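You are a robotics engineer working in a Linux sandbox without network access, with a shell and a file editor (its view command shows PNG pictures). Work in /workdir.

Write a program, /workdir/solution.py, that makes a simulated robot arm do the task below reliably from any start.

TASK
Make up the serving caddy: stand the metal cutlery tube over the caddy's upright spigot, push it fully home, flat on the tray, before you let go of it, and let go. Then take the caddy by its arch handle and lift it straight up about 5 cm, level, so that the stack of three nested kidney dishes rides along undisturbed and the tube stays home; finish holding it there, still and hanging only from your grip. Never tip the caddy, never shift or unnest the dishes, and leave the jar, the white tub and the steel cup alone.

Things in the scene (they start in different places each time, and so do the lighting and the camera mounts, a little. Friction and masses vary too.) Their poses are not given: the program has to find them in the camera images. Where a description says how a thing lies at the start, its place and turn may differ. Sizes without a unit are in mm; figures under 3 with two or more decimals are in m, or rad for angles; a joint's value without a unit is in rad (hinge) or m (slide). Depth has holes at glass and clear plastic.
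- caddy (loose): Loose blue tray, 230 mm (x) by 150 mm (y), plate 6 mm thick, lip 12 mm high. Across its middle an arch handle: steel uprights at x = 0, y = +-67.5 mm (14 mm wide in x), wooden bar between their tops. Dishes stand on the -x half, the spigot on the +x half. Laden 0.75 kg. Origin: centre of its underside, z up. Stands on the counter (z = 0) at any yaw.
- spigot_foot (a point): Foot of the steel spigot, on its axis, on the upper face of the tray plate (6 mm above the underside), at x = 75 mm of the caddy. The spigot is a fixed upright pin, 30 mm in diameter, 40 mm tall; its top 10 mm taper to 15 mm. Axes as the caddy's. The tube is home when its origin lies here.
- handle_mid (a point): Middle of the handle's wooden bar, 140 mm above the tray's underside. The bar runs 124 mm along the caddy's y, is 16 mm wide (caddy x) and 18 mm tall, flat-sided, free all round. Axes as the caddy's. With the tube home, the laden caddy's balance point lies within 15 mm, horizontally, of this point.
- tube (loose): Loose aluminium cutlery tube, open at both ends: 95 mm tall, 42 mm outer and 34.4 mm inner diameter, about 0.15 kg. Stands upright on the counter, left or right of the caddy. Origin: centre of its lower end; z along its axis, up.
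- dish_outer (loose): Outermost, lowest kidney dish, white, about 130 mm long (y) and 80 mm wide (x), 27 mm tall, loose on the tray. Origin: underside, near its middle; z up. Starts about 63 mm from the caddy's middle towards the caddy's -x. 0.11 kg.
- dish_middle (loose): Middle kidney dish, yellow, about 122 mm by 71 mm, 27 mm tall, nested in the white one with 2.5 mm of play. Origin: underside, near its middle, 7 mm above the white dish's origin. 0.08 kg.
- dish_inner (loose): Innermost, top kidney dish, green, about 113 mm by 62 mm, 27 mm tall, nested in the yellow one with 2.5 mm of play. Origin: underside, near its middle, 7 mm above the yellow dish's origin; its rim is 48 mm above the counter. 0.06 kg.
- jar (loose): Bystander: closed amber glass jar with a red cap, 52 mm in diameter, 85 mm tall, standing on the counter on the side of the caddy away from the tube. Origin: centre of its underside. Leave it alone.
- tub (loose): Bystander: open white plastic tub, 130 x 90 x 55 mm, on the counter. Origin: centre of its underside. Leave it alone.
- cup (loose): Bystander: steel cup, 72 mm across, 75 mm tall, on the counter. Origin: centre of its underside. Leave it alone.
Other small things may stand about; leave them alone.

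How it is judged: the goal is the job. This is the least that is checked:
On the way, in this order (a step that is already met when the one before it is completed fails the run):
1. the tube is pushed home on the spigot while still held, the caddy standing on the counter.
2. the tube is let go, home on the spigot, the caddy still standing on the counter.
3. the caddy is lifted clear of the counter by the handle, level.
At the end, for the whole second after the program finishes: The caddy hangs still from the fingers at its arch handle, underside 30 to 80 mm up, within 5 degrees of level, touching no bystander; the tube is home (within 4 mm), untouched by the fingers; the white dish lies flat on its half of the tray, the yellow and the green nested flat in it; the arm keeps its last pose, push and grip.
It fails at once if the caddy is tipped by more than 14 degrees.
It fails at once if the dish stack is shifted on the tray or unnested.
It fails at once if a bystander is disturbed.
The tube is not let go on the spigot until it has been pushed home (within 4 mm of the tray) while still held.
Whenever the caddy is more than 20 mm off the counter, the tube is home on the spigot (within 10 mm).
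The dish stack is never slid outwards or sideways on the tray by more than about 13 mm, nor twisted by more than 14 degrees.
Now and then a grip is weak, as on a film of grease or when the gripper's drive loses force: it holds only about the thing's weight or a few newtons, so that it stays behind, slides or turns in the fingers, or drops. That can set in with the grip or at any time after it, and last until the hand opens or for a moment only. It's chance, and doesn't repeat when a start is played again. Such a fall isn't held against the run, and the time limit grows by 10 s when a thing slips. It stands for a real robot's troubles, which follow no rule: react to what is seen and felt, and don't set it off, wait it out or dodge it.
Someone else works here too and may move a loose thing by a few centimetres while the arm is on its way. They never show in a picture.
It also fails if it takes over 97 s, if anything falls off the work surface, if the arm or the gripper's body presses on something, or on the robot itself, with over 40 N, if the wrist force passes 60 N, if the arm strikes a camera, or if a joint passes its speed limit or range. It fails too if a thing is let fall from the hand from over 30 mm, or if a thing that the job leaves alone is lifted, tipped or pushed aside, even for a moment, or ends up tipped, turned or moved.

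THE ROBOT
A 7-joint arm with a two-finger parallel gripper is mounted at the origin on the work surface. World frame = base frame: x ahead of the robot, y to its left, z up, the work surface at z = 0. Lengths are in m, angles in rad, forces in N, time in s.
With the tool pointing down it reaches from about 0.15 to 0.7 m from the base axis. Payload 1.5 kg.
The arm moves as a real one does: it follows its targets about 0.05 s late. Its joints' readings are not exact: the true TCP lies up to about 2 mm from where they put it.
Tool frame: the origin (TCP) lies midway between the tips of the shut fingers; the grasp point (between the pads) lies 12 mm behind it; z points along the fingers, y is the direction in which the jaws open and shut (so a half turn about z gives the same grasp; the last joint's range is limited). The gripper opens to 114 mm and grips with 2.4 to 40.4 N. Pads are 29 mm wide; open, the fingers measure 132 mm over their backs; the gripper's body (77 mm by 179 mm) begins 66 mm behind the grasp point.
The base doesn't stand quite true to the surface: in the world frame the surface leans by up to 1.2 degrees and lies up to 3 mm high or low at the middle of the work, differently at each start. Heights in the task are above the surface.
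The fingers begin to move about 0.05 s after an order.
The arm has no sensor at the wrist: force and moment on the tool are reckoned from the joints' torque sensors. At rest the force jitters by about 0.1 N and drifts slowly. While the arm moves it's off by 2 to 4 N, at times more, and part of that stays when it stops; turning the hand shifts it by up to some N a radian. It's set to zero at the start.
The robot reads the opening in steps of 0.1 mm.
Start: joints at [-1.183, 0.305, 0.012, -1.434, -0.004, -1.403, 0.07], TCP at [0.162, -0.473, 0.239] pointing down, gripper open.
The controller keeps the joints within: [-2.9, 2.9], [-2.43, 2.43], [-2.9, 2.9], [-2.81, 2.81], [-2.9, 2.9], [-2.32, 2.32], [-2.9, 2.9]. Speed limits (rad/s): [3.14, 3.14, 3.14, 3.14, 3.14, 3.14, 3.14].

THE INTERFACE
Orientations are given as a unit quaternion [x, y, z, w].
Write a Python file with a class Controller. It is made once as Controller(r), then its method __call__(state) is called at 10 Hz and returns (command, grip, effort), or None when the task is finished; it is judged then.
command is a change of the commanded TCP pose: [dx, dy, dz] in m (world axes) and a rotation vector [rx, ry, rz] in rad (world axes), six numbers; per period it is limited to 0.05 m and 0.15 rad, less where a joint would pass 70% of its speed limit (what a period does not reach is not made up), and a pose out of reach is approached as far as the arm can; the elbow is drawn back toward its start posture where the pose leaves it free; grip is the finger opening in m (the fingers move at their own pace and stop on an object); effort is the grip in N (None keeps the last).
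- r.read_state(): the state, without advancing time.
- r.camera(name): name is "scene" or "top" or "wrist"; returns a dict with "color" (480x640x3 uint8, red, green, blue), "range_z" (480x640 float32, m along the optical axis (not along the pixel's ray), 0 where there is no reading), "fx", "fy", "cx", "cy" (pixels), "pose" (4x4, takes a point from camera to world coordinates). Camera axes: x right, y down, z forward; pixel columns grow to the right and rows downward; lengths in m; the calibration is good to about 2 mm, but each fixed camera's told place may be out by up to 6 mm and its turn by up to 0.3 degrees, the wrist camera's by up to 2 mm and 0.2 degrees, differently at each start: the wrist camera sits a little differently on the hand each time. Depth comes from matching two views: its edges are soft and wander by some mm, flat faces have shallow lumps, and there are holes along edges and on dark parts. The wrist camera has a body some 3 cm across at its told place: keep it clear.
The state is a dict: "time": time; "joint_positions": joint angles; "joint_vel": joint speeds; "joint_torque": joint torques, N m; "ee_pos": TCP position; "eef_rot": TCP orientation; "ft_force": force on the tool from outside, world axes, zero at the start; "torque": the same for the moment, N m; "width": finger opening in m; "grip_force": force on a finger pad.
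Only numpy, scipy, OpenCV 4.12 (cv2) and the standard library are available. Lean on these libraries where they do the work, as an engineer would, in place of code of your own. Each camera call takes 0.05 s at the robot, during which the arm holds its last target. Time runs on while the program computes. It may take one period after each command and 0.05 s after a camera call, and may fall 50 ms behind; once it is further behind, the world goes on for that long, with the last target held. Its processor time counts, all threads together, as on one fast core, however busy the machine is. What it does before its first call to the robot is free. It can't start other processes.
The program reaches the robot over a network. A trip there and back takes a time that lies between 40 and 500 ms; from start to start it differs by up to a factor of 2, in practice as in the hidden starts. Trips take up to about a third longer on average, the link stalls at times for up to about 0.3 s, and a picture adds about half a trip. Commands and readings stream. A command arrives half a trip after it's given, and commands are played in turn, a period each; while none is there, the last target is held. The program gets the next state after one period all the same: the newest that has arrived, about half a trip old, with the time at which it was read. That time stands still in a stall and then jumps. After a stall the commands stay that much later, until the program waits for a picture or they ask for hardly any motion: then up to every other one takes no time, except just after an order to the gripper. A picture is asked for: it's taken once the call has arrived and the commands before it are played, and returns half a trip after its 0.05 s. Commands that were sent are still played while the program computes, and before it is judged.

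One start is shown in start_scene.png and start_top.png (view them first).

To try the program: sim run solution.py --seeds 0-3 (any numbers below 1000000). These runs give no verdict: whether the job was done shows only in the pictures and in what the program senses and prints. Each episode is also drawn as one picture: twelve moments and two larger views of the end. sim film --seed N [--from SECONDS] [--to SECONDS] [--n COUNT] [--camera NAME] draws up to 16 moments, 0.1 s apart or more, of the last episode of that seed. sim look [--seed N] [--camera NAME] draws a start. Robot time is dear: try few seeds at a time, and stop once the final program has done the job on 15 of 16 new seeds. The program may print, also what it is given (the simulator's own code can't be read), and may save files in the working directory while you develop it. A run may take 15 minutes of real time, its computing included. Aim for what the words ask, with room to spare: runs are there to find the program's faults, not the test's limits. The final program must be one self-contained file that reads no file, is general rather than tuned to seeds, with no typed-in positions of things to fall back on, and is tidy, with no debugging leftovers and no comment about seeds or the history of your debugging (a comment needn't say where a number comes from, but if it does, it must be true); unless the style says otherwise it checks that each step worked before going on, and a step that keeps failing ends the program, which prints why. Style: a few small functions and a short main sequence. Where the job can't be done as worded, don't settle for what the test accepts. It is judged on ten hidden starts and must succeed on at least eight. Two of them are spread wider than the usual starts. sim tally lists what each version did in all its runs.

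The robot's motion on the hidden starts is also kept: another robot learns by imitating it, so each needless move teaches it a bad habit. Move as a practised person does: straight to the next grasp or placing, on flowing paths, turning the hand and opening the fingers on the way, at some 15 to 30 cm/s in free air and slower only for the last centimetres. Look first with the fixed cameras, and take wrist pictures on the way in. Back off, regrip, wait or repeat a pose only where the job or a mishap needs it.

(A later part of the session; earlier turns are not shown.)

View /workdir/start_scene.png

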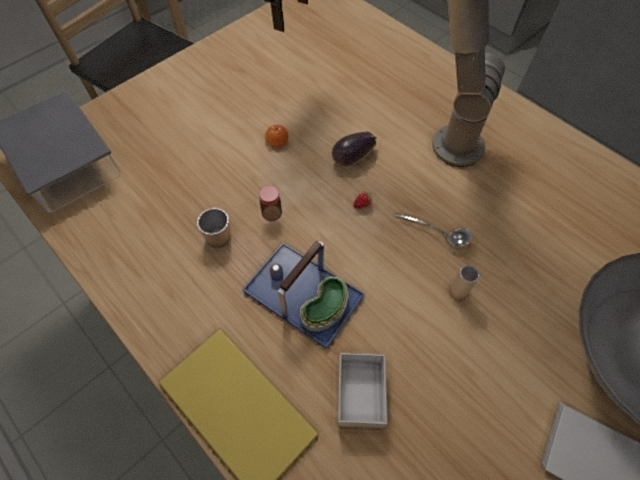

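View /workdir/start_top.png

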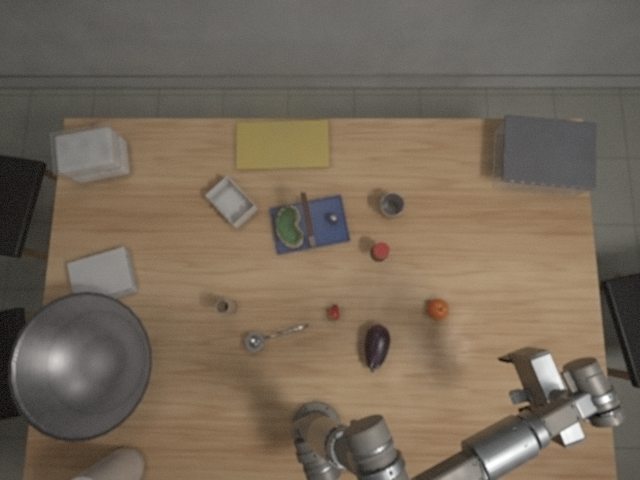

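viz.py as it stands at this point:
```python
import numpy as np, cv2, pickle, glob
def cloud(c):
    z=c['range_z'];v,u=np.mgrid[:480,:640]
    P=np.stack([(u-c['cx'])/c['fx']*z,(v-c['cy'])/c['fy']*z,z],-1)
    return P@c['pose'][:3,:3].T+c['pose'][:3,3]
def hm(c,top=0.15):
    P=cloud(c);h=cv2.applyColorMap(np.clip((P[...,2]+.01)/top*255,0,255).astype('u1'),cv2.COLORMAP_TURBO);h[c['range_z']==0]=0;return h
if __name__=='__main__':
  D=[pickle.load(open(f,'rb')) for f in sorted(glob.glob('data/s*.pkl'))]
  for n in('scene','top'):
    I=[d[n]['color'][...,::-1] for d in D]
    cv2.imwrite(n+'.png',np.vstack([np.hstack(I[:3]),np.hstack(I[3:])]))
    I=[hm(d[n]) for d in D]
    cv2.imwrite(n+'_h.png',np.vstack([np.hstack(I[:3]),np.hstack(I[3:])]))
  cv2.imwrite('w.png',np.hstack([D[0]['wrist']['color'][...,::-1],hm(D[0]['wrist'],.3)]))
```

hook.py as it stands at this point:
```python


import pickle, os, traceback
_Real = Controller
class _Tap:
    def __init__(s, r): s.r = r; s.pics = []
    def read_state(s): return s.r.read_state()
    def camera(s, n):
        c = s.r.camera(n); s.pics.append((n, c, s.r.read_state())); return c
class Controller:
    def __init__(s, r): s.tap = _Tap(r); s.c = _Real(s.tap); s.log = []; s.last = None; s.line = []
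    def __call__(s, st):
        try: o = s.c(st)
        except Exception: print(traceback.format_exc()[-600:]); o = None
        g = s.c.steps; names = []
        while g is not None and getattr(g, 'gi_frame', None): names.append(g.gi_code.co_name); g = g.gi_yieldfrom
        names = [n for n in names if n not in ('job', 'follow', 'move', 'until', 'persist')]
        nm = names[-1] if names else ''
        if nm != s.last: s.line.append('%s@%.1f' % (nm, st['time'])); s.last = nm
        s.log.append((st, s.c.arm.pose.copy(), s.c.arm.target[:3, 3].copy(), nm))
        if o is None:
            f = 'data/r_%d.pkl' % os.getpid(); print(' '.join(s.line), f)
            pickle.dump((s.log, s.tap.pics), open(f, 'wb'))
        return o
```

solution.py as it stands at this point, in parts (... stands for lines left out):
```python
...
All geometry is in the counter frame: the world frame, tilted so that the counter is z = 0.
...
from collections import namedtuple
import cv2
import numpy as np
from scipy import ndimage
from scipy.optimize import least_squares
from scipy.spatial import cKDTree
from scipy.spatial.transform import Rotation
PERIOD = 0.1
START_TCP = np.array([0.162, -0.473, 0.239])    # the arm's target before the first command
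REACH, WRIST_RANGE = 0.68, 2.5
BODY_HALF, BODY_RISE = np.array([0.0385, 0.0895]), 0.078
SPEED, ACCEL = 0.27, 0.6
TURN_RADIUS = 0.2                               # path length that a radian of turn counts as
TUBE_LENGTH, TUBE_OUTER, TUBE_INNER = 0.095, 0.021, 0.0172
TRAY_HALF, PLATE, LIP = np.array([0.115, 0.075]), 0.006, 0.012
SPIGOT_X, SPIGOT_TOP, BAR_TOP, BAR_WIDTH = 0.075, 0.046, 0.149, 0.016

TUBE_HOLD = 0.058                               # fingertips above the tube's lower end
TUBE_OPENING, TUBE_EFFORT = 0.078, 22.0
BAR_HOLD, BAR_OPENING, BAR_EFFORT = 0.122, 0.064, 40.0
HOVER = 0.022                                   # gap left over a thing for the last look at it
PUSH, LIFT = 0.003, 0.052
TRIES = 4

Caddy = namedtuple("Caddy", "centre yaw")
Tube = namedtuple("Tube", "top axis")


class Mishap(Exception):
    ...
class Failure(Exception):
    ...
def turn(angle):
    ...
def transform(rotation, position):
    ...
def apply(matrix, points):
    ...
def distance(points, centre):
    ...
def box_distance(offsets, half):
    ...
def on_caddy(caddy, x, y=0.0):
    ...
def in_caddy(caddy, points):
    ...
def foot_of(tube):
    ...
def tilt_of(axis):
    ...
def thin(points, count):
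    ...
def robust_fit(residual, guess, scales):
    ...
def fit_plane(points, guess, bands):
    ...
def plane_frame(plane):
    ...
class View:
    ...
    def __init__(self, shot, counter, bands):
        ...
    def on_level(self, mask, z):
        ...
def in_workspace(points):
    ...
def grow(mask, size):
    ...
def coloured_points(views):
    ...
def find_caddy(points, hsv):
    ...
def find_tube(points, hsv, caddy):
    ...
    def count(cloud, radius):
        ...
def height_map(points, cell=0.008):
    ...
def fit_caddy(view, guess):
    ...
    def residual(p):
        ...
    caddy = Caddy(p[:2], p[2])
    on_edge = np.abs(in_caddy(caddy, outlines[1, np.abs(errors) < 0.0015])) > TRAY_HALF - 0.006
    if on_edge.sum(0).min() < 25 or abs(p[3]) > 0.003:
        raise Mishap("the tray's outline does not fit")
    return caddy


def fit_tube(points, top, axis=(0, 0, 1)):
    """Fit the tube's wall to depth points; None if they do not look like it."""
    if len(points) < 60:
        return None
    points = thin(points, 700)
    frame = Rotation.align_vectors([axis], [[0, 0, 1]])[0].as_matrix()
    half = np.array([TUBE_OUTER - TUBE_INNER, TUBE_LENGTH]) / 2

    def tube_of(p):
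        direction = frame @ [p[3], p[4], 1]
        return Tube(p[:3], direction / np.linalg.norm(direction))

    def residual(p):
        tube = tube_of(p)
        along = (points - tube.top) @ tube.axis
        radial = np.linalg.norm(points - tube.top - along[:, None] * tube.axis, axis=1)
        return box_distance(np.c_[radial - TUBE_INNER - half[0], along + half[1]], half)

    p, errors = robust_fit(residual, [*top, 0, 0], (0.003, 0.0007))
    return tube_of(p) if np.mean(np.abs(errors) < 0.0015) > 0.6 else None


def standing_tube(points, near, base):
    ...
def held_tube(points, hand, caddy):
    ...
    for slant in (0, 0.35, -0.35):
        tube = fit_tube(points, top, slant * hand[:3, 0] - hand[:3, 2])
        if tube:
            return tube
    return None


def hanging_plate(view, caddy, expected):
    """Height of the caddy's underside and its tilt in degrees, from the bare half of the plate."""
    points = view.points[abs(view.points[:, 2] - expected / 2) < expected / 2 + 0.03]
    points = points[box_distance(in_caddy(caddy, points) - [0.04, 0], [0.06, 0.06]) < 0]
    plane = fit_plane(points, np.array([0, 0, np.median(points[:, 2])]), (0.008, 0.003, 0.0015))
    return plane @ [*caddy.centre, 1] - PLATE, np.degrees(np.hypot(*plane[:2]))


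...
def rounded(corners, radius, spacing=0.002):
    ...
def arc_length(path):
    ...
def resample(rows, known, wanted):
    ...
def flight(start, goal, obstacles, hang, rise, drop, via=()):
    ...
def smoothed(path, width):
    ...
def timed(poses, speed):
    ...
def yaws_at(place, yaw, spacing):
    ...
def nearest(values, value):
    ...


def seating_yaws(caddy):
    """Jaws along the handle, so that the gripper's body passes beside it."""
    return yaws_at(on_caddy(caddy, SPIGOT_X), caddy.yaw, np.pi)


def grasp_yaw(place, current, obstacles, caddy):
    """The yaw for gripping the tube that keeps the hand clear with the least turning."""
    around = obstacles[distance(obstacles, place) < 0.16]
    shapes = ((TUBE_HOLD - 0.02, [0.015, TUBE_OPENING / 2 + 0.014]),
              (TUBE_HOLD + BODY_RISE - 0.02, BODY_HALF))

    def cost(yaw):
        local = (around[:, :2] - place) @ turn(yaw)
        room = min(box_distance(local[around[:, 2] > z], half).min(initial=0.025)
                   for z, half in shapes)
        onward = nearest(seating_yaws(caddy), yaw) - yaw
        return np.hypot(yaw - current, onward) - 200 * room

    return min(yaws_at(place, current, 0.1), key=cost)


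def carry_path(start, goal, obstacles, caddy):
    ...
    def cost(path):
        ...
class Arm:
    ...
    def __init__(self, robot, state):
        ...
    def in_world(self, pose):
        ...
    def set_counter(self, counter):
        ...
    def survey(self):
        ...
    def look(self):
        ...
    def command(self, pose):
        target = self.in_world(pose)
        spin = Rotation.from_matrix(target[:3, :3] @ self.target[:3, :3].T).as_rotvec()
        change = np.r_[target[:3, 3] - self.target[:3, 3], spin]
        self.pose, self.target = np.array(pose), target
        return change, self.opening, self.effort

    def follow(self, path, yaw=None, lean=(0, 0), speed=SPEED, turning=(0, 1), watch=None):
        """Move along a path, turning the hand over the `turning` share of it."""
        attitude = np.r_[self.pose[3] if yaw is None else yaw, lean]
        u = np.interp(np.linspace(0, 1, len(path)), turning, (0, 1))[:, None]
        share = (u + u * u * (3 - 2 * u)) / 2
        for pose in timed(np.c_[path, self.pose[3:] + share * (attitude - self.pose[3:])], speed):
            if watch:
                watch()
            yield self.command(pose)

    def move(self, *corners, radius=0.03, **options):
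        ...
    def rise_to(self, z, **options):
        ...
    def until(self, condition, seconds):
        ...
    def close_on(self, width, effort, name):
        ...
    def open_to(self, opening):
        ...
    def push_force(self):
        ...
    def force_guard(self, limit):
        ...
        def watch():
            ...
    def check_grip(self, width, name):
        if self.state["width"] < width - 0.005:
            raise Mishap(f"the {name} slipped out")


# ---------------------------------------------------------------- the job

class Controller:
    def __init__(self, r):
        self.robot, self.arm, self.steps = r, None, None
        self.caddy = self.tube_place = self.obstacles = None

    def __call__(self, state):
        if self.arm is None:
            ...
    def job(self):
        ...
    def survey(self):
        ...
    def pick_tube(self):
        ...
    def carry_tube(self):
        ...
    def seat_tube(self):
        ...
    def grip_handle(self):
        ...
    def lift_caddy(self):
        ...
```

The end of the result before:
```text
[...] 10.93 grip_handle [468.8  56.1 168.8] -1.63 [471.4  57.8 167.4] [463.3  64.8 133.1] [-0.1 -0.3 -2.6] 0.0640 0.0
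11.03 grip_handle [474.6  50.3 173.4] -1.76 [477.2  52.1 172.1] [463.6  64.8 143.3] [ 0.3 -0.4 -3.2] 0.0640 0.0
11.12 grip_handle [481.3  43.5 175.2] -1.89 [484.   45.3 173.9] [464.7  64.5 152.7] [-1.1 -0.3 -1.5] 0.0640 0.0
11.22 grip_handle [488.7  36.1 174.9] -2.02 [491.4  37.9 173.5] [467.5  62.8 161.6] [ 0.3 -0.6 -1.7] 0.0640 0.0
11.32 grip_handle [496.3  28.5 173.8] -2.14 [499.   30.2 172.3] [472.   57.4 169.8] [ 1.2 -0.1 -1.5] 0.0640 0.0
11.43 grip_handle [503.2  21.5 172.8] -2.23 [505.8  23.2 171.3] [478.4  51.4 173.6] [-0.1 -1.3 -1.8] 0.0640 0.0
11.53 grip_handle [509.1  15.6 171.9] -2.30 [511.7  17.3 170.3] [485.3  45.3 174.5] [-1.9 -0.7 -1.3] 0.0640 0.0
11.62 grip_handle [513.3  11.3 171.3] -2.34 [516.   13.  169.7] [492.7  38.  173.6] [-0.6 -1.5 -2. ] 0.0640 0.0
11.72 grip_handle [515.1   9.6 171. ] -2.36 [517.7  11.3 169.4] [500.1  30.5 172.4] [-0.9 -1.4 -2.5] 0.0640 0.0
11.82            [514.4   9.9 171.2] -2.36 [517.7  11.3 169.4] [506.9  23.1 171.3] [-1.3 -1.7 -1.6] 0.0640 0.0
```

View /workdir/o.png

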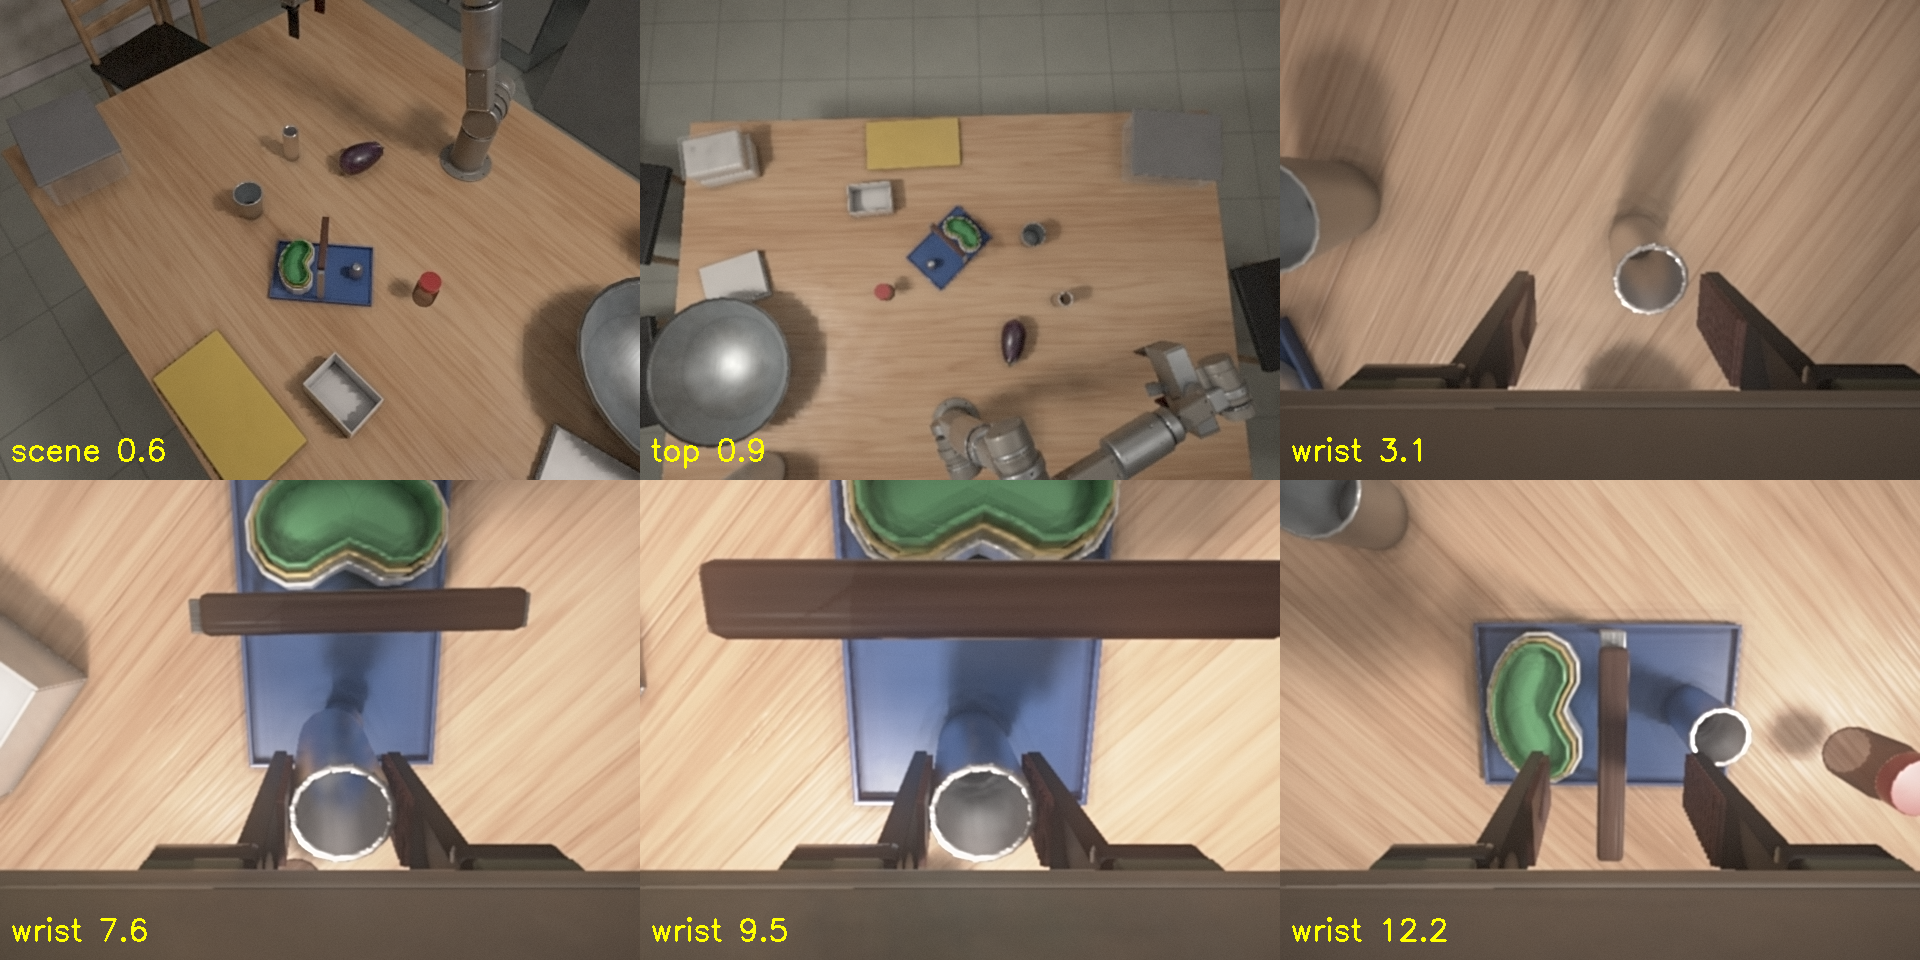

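```bash
cd /workdir; cat > t3.py <<'E'
import solution as S, pickle, numpy as np, cv2
from viz import hm
np.set_printoptions(suppress=True,precision=4,linewidth=200)
for f,t in (('5352',2.7),('5350',3.7),('7059',3.2),('7062',2.3)):
    log,pics=pickle.load(open('data/r_%s.pkl'%f,'rb'));T=np.array([l[0]['time'] for l in log]);P=np.array([l[0]['ee_pos'] for l in log])
    p=S.resample(P,T,[t])[0];g=[l for l in log if l[3]=='close_on'][0][2];print(p-g,np.linalg.norm(p-g),'pic at',pics[3][2]['time'])
c=pics[-1][1];v=S.View(c,np.eye(4),(.01,.003,.002,.0015));cad=S.fit_caddy(v,S.Caddy(np.array([.515,.01]),-.79+np.pi));sp=S.on_caddy(cad,.075);print(cad,sp)
o=S.robust_fit
def rf(*a):
    r=o(*a);print(r[0],np.mean(abs(r[1])<.0015),len(r[1]));return r
S.robust_fit=rf
print(S.standing_tube(v.points,sp,.006))
P=v.points[S.distance(v.points,sp)<.04];im=np.zeros((600,1200,3),'u1')
for p in P: cv2.circle(im,(int(S.distance(p,sp)*1e4),int(590-p[2]*4000)),1,(255,255,255))
im[:480,560:]=hm(c);cv2.imwrite('o.png',im)
E
python3 t3.py
```

View /workdir/o.png

```text
[-0.0995 -0.0333  0.1201] 0.15946153224599016 pic at 3.5333
[-0.0398 -0.2421  0.1229] 0.2743657508522941 pic at 5.0417
[-0.0913 -0.0359  0.1153] 0.15138096619480726 pic at 4.025
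[-0.041  -0.041   0.1253] 0.13806344543624122 pic at 3.1167
Caddy(centre=array([0.5148, 0.0117]), yaw=np.float64(2.3564382979310734)) [0.4618 0.0647]
[0.4636 0.0642 0.1015 0.0722 0.0583] 0.8387096774193549 403
None
```

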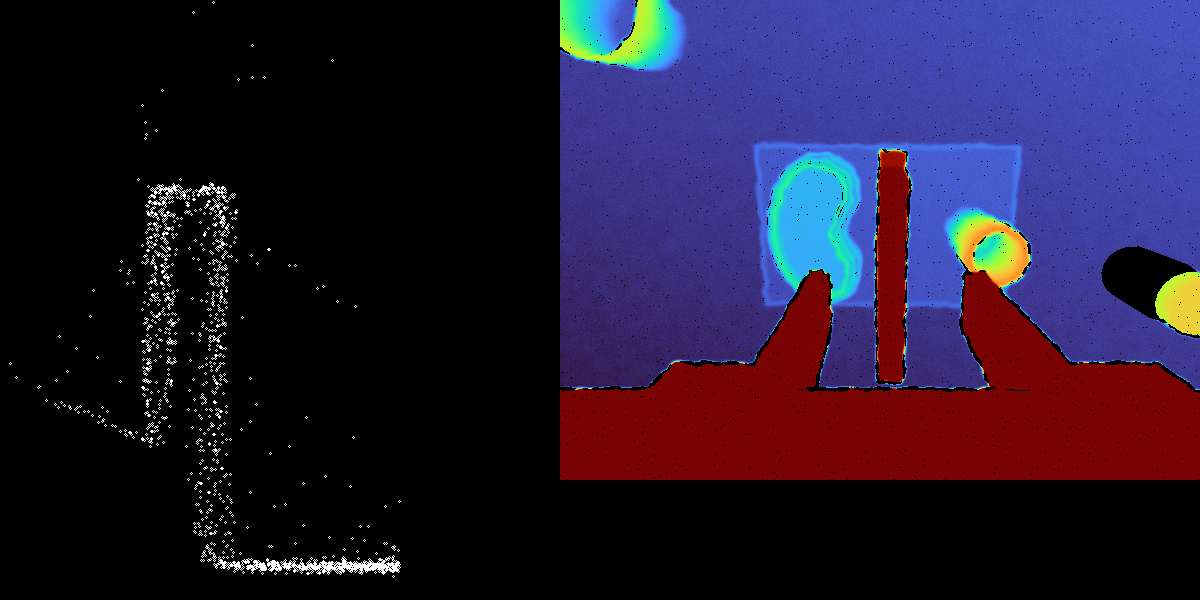

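```bash
cd /workdir; python3 - <<'E'
s=open('solution.py').read()
def rep(a,b,new):
    global s
    i=s.index(a);j=s.index(b,i) if b else len(s);s=s[:i]+new+s[j:]
rep("def fit_tube(","def hanging_plate",'''def fit_tube(points, eye, top, axis=(0, 0, 1)):
    """Fit the tube's rim and walls to points seen from `eye`; None if they do not look like it."""
    if len(points) < 60:
        return None
    points = thin(points, 700)
    frame = Rotation.align_vectors([axis], [[0, 0, 1]])[0].as_matrix()

    def tube_of(p):
        direction = frame @ [p[3], p[4], 1]
        return Tube(p[:3], direction / np.linalg.norm(direction))

    def residual(p):
        tube = tube_of(p)
        along = (points - tube.top) @ tube.axis
        outward = points - tube.top - along[:, None] * tube.axis
        radial = np.linalg.norm(outward, axis=1)
        faces_eye = (outward * (eye - points)).sum(1) > 0
        wall = radial - np.where(faces_eye, TUBE_OUTER, TUBE_INNER)
        on_rim = (along > 0) | ((-along < abs(wall)) & (TUBE_INNER < radial) & (radial < TUBE_OUTER))
        beside_rim = radial - np.clip(radial, TUBE_INNER, TUBE_OUTER)
        return np.where(on_rim, np.hypot(along, beside_rim), wall)

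    p, errors = robust_fit(residual, [*top, 0, 0], (0.003, 0.0007))
    return tube_of(p) if np.mean(np.abs(errors) < 0.0015) > 0.6 else None


def standing_tube(view, near):
    """The tube standing on the counter or the tray within some centimetres of `near`, or None."""
    points = view.points[(distance(view.points, near) < 0.1) & (view.points[:, 2] < 0.11)]
    rim = points[points[:, 2] > TUBE_LENGTH - 0.007]
    spots = near + np.mgrid[-0.066:0.067:0.003, -0.066:0.067:0.003].reshape(2, -1).T
    outer, inner = (cKDTree(rim[:, :2]).query_ball_point(spots, radius, return_length=True)
                    for radius in (0.023, 0.014))
    if (outer - 3 * inner).max() < 20:
        return None
    centre = spots[(outer - 3 * inner).argmax()]
    level = np.percentile(rim[distance(rim, centre) < 0.023, 2], 80)
    wall = points[(distance(points, centre) < 0.026) & (points[:, 2] > SPIGOT_TOP + 0.004)]
    tube = fit_tube(wall, view.pose[:3, 3], [*centre, level])
    return tube if tube and foot_of(tube)[2] > -0.004 and tilt_of(tube.axis) < 7 else None


def held_tube(view, hand, caddy):
    """The tube between the fingers, or None."""
    points = view.points
    local = apply(np.linalg.inv(hand), points)
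    fingers = (abs(local[:, 1]) > 0.0195) & (local[:, 2] < 0.003)
    inside = box_distance(local - [0, 0, 0.02], [0.045, 0.026, 0.078]) < 0
    clear = (points[:, 2] > SPIGOT_TOP + 0.004) & (abs(in_caddy(caddy, points)[:, 0]) > 0.014)
    points = points[inside & clear & ~fingers]
    if len(points) < 60:
        return None
    level = np.percentile(points[:, 2], 95)
    rim = points[points[:, 2] > level - 0.01, :2]
    top = np.r_[np.percentile(rim, [3, 97], axis=0).mean(0), level]
    for slant in (0, 0.35, -0.35):
        tube = fit_tube(points, view.pose[:3, 3], top, slant * hand[:3, 0] - hand[:3, 2])
        if tube:
            return tube
    return None


''')
open('solution.py','w').write(s)
E
cat > t4.py <<'E'
import solution as S, pickle, numpy as np, glob, time
from scipy.spatial.transform import Rotation as Rot
np.set_printoptions(suppress=True,precision=1,linewidth=200)
o=S.robust_fit;q=[0]
def rf(*a):
    r=o(*a);q[0]=np.mean(abs(r[1])<.0015);return r
S.robust_fit=rf
def sh(t,ref):return 'None' if t is None else '%s %.1f° q%.2f'%((S.foot_of(t)-ref)*1e3,S.tilt_of(t.axis),q[0])
for f in sorted(glob.glob('data/r_*.pkl')):
    log,pics=pickle.load(open(f,'rb'));it=iter(pics)
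    class R:
        def camera(s,n):return next(it)[1]
        def read_state(s):return None
    a=S.Arm(R(),log[0][0]);P,H=a.survey();cad=S.find_caddy(P,H);t=S.find_tube(P,H,cad)
    m=S.distance(P,t)>.036;print(f,'other',S.find_tube(P[m],H[m],cad))
    v,h=a.look();print('  stand',sh(S.standing_tube(v,t),[*t,0]))
    v,h=a.look();c0=cad;cad=S.fit_caddy(v,cad);sp=np.r_[S.on_caddy(cad,.075),.006];print('  hover',sh(S.held_tube(v,h,cad),h[:3,3]),(cad.centre-c0.centre)*1e3,np.degrees(cad.yaw-c0.yaw).round(1))
    v,h=a.look();print('  home',sh(S.held_tube(v,h,cad),sp))
    v,h=a.look();cad=S.fit_caddy(v,cad);sp=np.r_[S.on_caddy(cad,.075),.006];print('  left',sh(S.standing_tube(v,sp[:2]),sp))
E
python3 t4.py
```

```text
data/r_5350.pkl other None
  stand [-20.3  20.2  -0.5] 0.3° q0.90
  hover [  1.3   0.2 -57. ] 0.1° q0.93 [-4.5 -1.4] 0.3
  home [ 0.3  0.1 -0.2] 0.1° q0.94
  left [ 0.7  0.4 -0.8] 0.5° q0.87
data/r_5351.pkl other None
  stand [ 0.3  2.2 -1.2] 0.5° q0.90
  hover [ -0.9  -0.3 -58.1] 0.1° q0.92 [ 0.8 -0.3] -0.7
  home [ 0.2  0.1 -0.8] 0.3° q0.94
  left [ 1.   1.  -1.4] 0.4° q0.88
data/r_5352.pkl other None
  stand [ 15.7 -11.1  -0.4] 0.3° q0.89
  hover [  0.2  -0.1 -57.5] 0.3° q0.93 [-0.4 -0.3] -0.3
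  home [ 0.5 -0.2 -0.1] 0.3° q0.94
  left [ 0.3  0.2 -1. ] 0.1° q0.90
data/r_5354.pkl other None
  stand [-3.1 -3.3 -0.9] 0.7° q0.89
  hover [  0.9  -0.5 -57.9] 0.2° q0.94 [-1.1 -0.4] -1.4
  home [ 0.6 -0.1 -0.5] 0.2° q0.93
  left [ 0.6  0.9 -1.1] 0.2° q0.85
data/r_7010.pkl other None
  stand [-6.7 -0.7 -0.8] 0.3° q0.89
  hover [ -0.2   2.8 -57.2] 0.8° q0.93 [-6.6  1.4] -3.3
  home [ 0.6 -0.6 -0.5] 0.2° q0.93
  left [-0.9 -0.9 -0.9] 0.4° q0.85
data/r_7034.pkl other None
  stand [ 1.1 -1.1 -0.2] 0.1° q0.90
  hover [ -1.2   0.6 -56.5] 0.4° q0.94 [ 0.4 -3.2] 1.3
  home [ 0.1 -0.4  0.4] 0.4° q0.93
  left [ 0.3  1.1 -0.5] 0.3° q0.86
data/r_7059.pkl other None
  stand [ 4.2 18.9 -0.6] 0.1° q0.91
  hover [  0.3   0.2 -55.9] 0.4° q0.93 [-3.3  4.4] -0.4
  home [ 1.1 -2.2 -0.1] 0.5° q0.93
  left [ 0.9 -0.3 -1. ] 0.9° q0.90
data/r_7062.pkl other None
  stand [-17.   -9.4  -0.5] 0.3° q0.89
  hover [  0.8  -0.4 -57. ] 0.5° q0.94 [-4.5 -6. ] 1.0
  home [ 0.4 -0.7 -0.3] 0.2° q0.94
  left [ 2.1 -0.7 -0.8] 0.6° q0.88
```

```bash
cd /workdir; python3 - <<'E'
s=open('solution.py').read()
def rep(a,b,new):
    global s
    i=s.index(a);j=s.index(b,i) if b else len(s);s=s[:i]+new+s[j:]
s=s.replace("PUSH, LIFT = 0.003, 0.052\nTRIES = 4","PUSH, LIFT = 0.0025, 0.049\nTRIES = 5")
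rep("    def follow(",None,'''    def follow(self, path, yaw=None, lean=(0, 0), speed=SPEED, turning=(0, 1), abort=None):
        """Move along a path, turning the hand over the `turning` share of it.

        Returns False if the `abort` condition cut the move short.
        """
        attitude = np.r_[self.pose[3] if yaw is None else yaw, lean]
        u = np.interp(np.linspace(0, 1, len(path)), turning, (0, 1))[:, None]
        share = (u + u * u * (3 - 2 * u)) / 2
        for pose in timed(np.c_[path, self.pose[3:] + share * (attitude - self.pose[3:])], speed):
            if abort and abort():
                return False
            yield self.command(pose)
        return True

    def move(self, *corners, radius=0.012, **options):
        return (yield from self.follow(rounded([self.pose[:3], *corners], radius), **options))

    def shift(self, dz, **options):
        return (yield from self.move(self.pose[:3] + [0, 0, dz], lean=self.pose[4:], **options))

    def descend(self, goal, entry, **options):
        """Line up over `goal` above the height `entry`, then go straight down, feeling for a block."""
        free = self.state["ft_force"][2]

        def blocked():
            return self.state["ft_force"][2] - free > 11 and self.position()[2] > goal[2] + 0.008

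        corner = np.r_[goal[:2], entry]
        lining_up = np.linalg.norm(corner - self.pose[:3]) + 0.005
        turning = (0, lining_up / (lining_up + abs(entry - goal[2]) + 0.001))
        if not (yield from self.move(corner, goal, turning=turning, abort=blocked, **options)):
            relief = np.clip(self.position()[2] + 0.01 - self.pose[2], 0, 0.03)
            yield self.command(self.pose + [0, 0, relief, 0, 0, 0])
            raise Mishap("something is in the way")

    def until(self, condition, seconds):
        """Hold still until the condition is met or the time is up; returns whether it was."""
        for _ in range(round(seconds / PERIOD)):
            if condition():
                return True
            yield self.command(self.pose)
        return condition()

    def position(self):
        return apply(np.linalg.inv(self.counter), self.state["ee_pos"])

    def holds(self, width):
        return self.opening == 0 and abs(self.state["width"] - width) < 0.004

    def squeezes(self):
        return self.state["grip_force"] > 0.6 * self.effort

    def close_on(self, width, effort):
        """Grip something of the given width; a feeble grip is opened a little and taken again."""
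        for _ in range(3):
            self.opening, self.effort = 0.0, effort
            firm = yield from self.until(self.squeezes, 1.4)
            if firm or not self.holds(width):
                return firm and self.holds(width)
            yield from self.open_to(width + 0.022)
        return False

    def open_to(self, opening):
        self.opening = opening
        if not (yield from self.until(lambda: self.state["width"] > opening - 0.018, 2.5)):
            raise Failure("the fingers do not open")


# ---------------------------------------------------------------- the job

class Controller:
    def __init__(self, r):
        self.robot, self.arm, self.steps = r, None, None
        self.caddy = self.obstacles = None
        self.tube_place, self.tube_home = None, False

    def __call__(self, state):
        if self.arm is None:
            self.arm, self.steps = Arm(self.robot, state), self.job()
        self.arm.state = state
        try:
            return next(self.steps, None)
        except Failure as reason:
            print(f"Stopped: {reason}.")
            return None

    def job(self):
        self.survey()
        for _ in range(TRIES):
            try:
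                if not self.tube_home:
                    yield from self.pick_tube()
                    yield from self.carry_tube()
                    yield from self.seat_tube()
                yield from self.grip_handle()
                yield from self.lift_caddy()
                print("Done: the caddy hangs from its handle with the tube home.")
                return
            except Mishap as mishap:
                print(f"Mishap: {mishap}.")
        raise Failure(f"{TRIES} tries ended in mishaps")

    def survey(self):
        points, hsv = self.arm.survey()
        self.caddy = find_caddy(points, hsv)
        self.tube_place = find_tube(points, hsv, self.caddy)
        if self.tube_place is None:
            raise Failure("no standing tube in sight")
        self.obstacles = height_map(points[distance(points, self.tube_place) > 0.036])

    def search_tube(self):
        """Draw the hand out of the fixed cameras' way and look for the lost tube."""
        arm = self.arm
        arm.opening = TUBE_OPENING
        aside = np.r_[arm.pose[:2] * 0.27 / np.linalg.norm(arm.pose[:2]), 0.24]
        yield from arm.follow(flight(arm.pose, aside, self.obstacles, 0.01, 0.06, 0))
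        self.survey()

    def pick_tube(self):
        arm = self.arm
        if arm.holds(2 * TUBE_OUTER):
            return
        if self.tube_place is None:
            yield from self.search_tube()
        place, self.tube_place = self.tube_place, None
        arm.opening = TUBE_OPENING
        hover = np.r_[place, TUBE_LENGTH + HOVER]
        yaw = grasp_yaw(place, arm.pose[3], self.obstacles, self.caddy)
        yield from arm.follow(flight(arm.pose, hover, self.obstacles, 0.01, 0, 0.04), yaw)
        tube = standing_tube(arm.look()[0], place)
        if tube is None:
            raise Mishap("the tube is not where it was seen")
        self.tube_place = tube.top[:2]
        if distance(tube.top, place) > 0.012:
            yaw = grasp_yaw(self.tube_place, yaw, self.obstacles, self.caddy)
        yield from arm.until(lambda: arm.state["width"] > TUBE_OPENING - 0.01, 1.5)
        yield from arm.descend(foot_of(tube) + TUBE_HOLD * tube.axis, tube.top[2] + 0.015,
                               yaw=yaw, speed=0.12)
        if not (yield from arm.close_on(2 * TUBE_OUTER, TUBE_EFFORT)):
            yield from arm.open_to(TUBE_OPENING)
            raise Mishap("no firm grip on the tube")

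    def carry_tube(self):
        arm = self.arm
        hover = np.r_[on_caddy(self.caddy, SPIGOT_X), SPIGOT_TOP + HOVER + TUBE_HOLD]
        if distance(arm.pose, hover) < 0.05:
            return
        path = carry_path(arm.pose, hover, self.obstacles, self.caddy)
        yaw = nearest(seating_yaws(self.caddy), arm.pose[3])
        if not (yield from arm.follow(path, yaw, turning=(0.15, 0.85),
                                      abort=lambda: not arm.holds(2 * TUBE_OUTER))):
            if distance(arm.position(), self.tube_place) > 0.05:
                self.tube_place = None
            raise Mishap("the tube slipped out of the fingers")

    def see_held_tube(self, view, hand):
        tube = held_tube(view, hand, self.caddy)
        if tube is None or not self.arm.holds(2 * TUBE_OUTER):
            raise Mishap("the tube is not seen in the hand")
        return tube

    def seat_tube(self):
        """Measure tube and tray in one picture, push the tube home, check that, and let go."""
        arm, self.tube_place = self.arm, None
        view, hand = arm.look()
        self.caddy = fit_caddy(view, self.caddy)
        tube = self.see_held_tube(view, hand)
        seat = np.r_[on_caddy(self.caddy, SPIGOT_X), PLATE]
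        yaw = nearest(seating_yaws(self.caddy), arm.pose[3])
        home, lean = upright_pose(tube, hand, seat, yaw)
        threaded = foot_of(tube)[2] < SPIGOT_TOP - 0.01 and distance(foot_of(tube), seat) < 0.006
        entry = arm.pose[2] if threaded else home[2] + SPIGOT_TOP - PLATE + 0.012
        yield from arm.descend(home - [0, 0, PUSH], entry, yaw=yaw, lean=lean, speed=0.055)
        for _ in range(3):
            foot = foot_of(self.see_held_tube(*arm.look()))
            gap = foot[2] - PLATE
            if distance(foot, seat) > 0.006 or gap > 0.012:
                break
            if gap < 0.0015:
                yield from arm.open_to(BAR_OPENING)
                self.tube_home = True
                return
            yield from arm.shift(-gap, speed=0.03)
        yield from arm.shift(SPIGOT_TOP + 0.01 - foot[2], speed=0.08)
        raise Mishap("the tube did not go home")

    def grip_handle(self):
        arm = self.arm
        if distance(arm.pose, self.caddy.centre) > 0.05:
            z = BAR_TOP + HOVER
            yield from arm.move([*arm.pose[:2], z + 0.008], [*self.caddy.centre, z], radius=0.04,
                                yaw=nearest(lifting_yaws(self.caddy), arm.pose[3]), turning=(0.2, 1))
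        view, _ = arm.look()
        self.caddy = fit_caddy(view, self.caddy)
        seat = np.r_[on_caddy(self.caddy, SPIGOT_X), PLATE]
        tube = standing_tube(view, seat[:2])
        if tube is None or distance(foot_of(tube), seat) > 0.008 or foot_of(tube)[2] > PLATE + 0.003:
            self.tube_home = False
            raise Mishap("the tube is no longer home")
        yield from arm.descend(np.r_[self.caddy.centre, BAR_HOLD], min(arm.pose[2], BAR_TOP + 0.015),
                               yaw=nearest(lifting_yaws(self.caddy), arm.pose[3]), speed=0.1)
        if not (yield from arm.close_on(BAR_WIDTH, BAR_EFFORT)):
            yield from arm.open_to(BAR_OPENING)
            raise Mishap("no firm grip on the handle")

    def see_hanging(self):
        """The caddy's height, its tilt, and how far the handle has slid in the fingers."""
        view, hand = self.arm.look()
        height, tilt = hanging_plate(view, self.caddy)
        return height, tilt, hand[2, 3] - BAR_HOLD - height

    def lift_caddy(self):
        """Lift and see that the caddy hangs level and still; if not, set it down and let go."""
        arm = self.arm

        def weak():
            return not (arm.holds(BAR_WIDTH) and arm.squeezes())

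        if (yield from arm.shift(LIFT, speed=0.07, abort=weak)):
            _, tilt, slid = self.see_hanging()
            if tilt < 3 and slid < 0.005 and not (yield from arm.until(weak, 0.3)):
                _, tilt, later = self.see_hanging()
                if tilt < 3 and later - slid < 0.001 and not weak():
                    return
        if arm.state["width"] > BAR_WIDTH / 2:
            yield from arm.move([*arm.pose[:2], BAR_HOLD], speed=0.09)
        yield from arm.open_to(BAR_OPENING)
        raise Mishap("the handle slipped in the fingers")
''')
rep("def hanging_plate","    plane = fit_plane(points, np.array([0, 0, np.med",'''def hanging_plate(view, caddy):
    """Height of the caddy's underside and its tilt in degrees, from the bare half of the plate."""
    points = view.points[view.points[:, 2] < LIFT + 0.03]
    points = points[box_distance(in_caddy(caddy, points) - [0.045, 0], [0.055, 0.06]) < 0]
''')
rep("def grasp_yaw","def grasp_yaw",'''def lifting_yaws(caddy):
    """Jaws across the handle."""
    return yaws_at(caddy.centre, caddy.yaw + np.pi / 2, np.pi)


def upright_pose(tube, hand, foot, yaw):
    """Position and lean of the hand that stand the held tube upright on the point `foot`."""
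    to_hand, level = np.linalg.inv(hand), Rotation.from_euler("xz", [np.pi, yaw])
    lean = Rotation.align_vectors([[0, 0, 1]], [level.apply(to_hand[:3, :3] @ tube.axis)])[0]
    return foot - (lean * level).apply(apply(to_hand, foot_of(tube))), lean.as_rotvec()[:2]


''')
open('solution.py','w').write(s)
h=open('hook.py').read()
h=h.replace("class Controller:","""_sh = _Real.see_hanging
def _sh2(s):
    o = _sh(s); print('hang %.4f %.2f %.4f' % o); return o
_Real.see_hanging = _sh2
class Controller:""").replace("'persist')","'descend', 'shift', 'open_to', 'close_on')")
open('hook.py','w').write(h)
E
mkdir -p old; mv data/r_* old/; cat solution.py hook.py > dev.py; sim run dev.py --seeds 9-20 | grep -v drawn
```

```text
seed 9: ran (16.83 s, 0.23 s of it while the program computed)
  peaks (forces smoothed over 0.04 s; joint_speed as a share of its limit): {'wrist_N': 11.78, 'joint_speed': 0.39}; upsets: ['tube was moved 22 mm at 2.2 s']
  printed:
    hang 0.0509 0.58 -0.0027
    hang 0.0514 0.03 -0.0028
    Done: the caddy hangs from its handle with the tube home.
    pick_tube@0.0 carry_tube@4.5 seat_tube@7.1 grip_handle@9.8 lift_caddy@13.5 @15.1 data/r_13923.pkl
seed 10: ran (19.0 s, 0.25 s of it while the program computed)
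  peaks (forces smoothed over 0.04 s; joint_speed as a share of its limit): {'wrist_N': 11.07, 'joint_speed': 0.44}
  printed:
    hang 0.0508 0.61 -0.0025
    hang 0.0514 0.17 -0.0026
    Done: the caddy hangs from its handle with the tube home.
    pick_tube@0.0 carry_tube@6.8 seat_tube@9.9 grip_handle@12.2 lift_caddy@15.8 @17.3 data/r_13927.pkl
seed 11: ran (17.26 s, 0.16 s of it while the program computed)
  peaks (forces smoothed over 0.04 s; joint_speed as a share of its limit): {'wrist_N': 8.7, 'joint_speed': 0.39}
  printed:
    hang 0.0503 0.53 -0.0022
    hang 0.0511 0.10 -0.0022
    Done: the caddy hangs from its handle with the tube home.
    pick_tube@0.0 carry_tube@6.2 seat_tube@8.0 grip_handle@10.3 lift_caddy@14.1 @15.6 data/r_13926.pkl
seed 12: ran (17.35 s, 0.34 s of it while the program computed)
  peaks (forces smoothed over 0.04 s; joint_speed as a share of its limit): {'wrist_N': 12.35, 'joint_speed': 0.49}
  printed:
    hang 0.0491 0.17 -0.0012
    hang 0.0502 0.13 -0.0012
    Done: the caddy hangs from its handle with the tube home.
    pick_tube@0.0 carry_tube@6.5 seat_tube@8.3 grip_handle@10.6 lift_caddy@14.2 @15.7 data/r_13928.pkl
seed 13: ran (16.65 s, 0.38 s of it while the program computed)
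  peaks (forces smoothed over 0.04 s; joint_speed as a share of its limit): {'wrist_N': 9.24, 'joint_speed': 0.4}; upsets: ['tube was moved 32 mm at 2.5 s']
  printed:
    hang 0.0494 0.41 -0.0014
    hang 0.0506 0.20 -0.0015
    Done: the caddy hangs from its handle with the tube home.
    pick_tube@0.0 carry_tube@5.4 seat_tube@7.2 grip_handle@9.6 lift_caddy@13.3 @14.9 data/r_15956.pkl
seed 14: ran (15.5 s, 0.31 s of it while the program computed)
  peaks (forces smoothed over 0.04 s; joint_speed as a share of its limit): {'wrist_N': 8.23, 'joint_speed': 0.4}
  printed:
    hang 0.0494 0.34 -0.0014
    hang 0.0503 0.18 -0.0013
    Done: the caddy hangs from its handle with the tube home.
    pick_tube@0.0 carry_tube@4.9 seat_tube@6.7 grip_handle@8.9 lift_caddy@12.4 @13.9 data/r_16002.pkl
seed 15: ran (18.52 s, 0.28 s of it while the program computed)
  peaks (forces smoothed over 0.04 s; joint_speed as a share of its limit): {'wrist_N': 44.02, 'joint_speed': 0.55}
  printed:
    hang 0.0505 0.47 -0.0026
    hang 0.0515 0.33 -0.0027
    Done: the caddy hangs from its handle with the tube home.
    pick_tube@0.0 carry_tube@6.3 seat_tube@8.4 grip_handle@11.8 lift_caddy@15.3 @16.8 data/r_16067.pkl
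seed 16: ran (2.25 s, 0.14 s of it while the program computed)
  peaks (forces smoothed over 0.04 s; joint_speed as a share of its limit): {'wrist_N': 0.34, 'joint_speed': 0.01}
  printed:
    Stopped: no standing tube in sight.
    @0.0 data/r_16221.pkl
seed 17: ran (18.27 s, 0.23 s of it while the program computed)
  peaks (forces smoothed over 0.04 s; joint_speed as a share of its limit): {'wrist_N': 7.95, 'joint_speed': 0.41}
  printed:
    hang 0.0508 0.58 -0.0025
    hang 0.0511 0.30 -0.0024
    Done: the caddy hangs from its handle with the tube home.
    pick_tube@0.0 carry_tube@6.4 seat_tube@8.8 grip_handle@11.2 lift_caddy@14.9 @16.6 data/r_17013.pkl
seed 18: ran (18.33 s, 0.1 s of it while the program computed)
  peaks (forces smoothed over 0.04 s; joint_speed as a share of its limit): {'wrist_N': 8.23, 'joint_speed': 0.52}; upsets: ['tube was moved 35 mm at 3.9 s']
  printed:
    hang 0.0512 0.49 -0.0029
    hang 0.0516 0.29 -0.0029
    Done: the caddy hangs from its handle with the tube home.
    pick_tube@0.0 carry_tube@7.5 seat_tube@9.6 grip_handle@11.8 lift_caddy@15.3 @16.8 data/r_18040.pkl
seed 19: ran (2.21 s, 0.15 s of it while the program computed)
  peaks (forces smoothed over 0.04 s; joint_speed as a share of its limit): {'wrist_N': 0.3, 'joint_speed': 0.0}
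  printed:
    Stopped: no standing tube in sight.
    @0.0 data/r_18043.pkl
seed 20: ran (17.42 s, 0.13 s of it while the program computed)
  peaks (forces smoothed over 0.04 s; joint_speed as a share of its limit): {'wrist_N': 16.68, 'joint_speed': 0.41}; upsets: ['tube was moved 26 mm at 2.3 s']
  printed:
    hang 0.0497 0.05 -0.0019
    hang 0.0511 0.14 -0.0019
    Done: the caddy hangs from its handle with the tube home.
    pick_tube@0.0 carry_tube@5.5 seat_tube@7.8 grip_handle@10.4 lift_caddy@14.1 @15.7 data/r_18850.pkl
12 run
```

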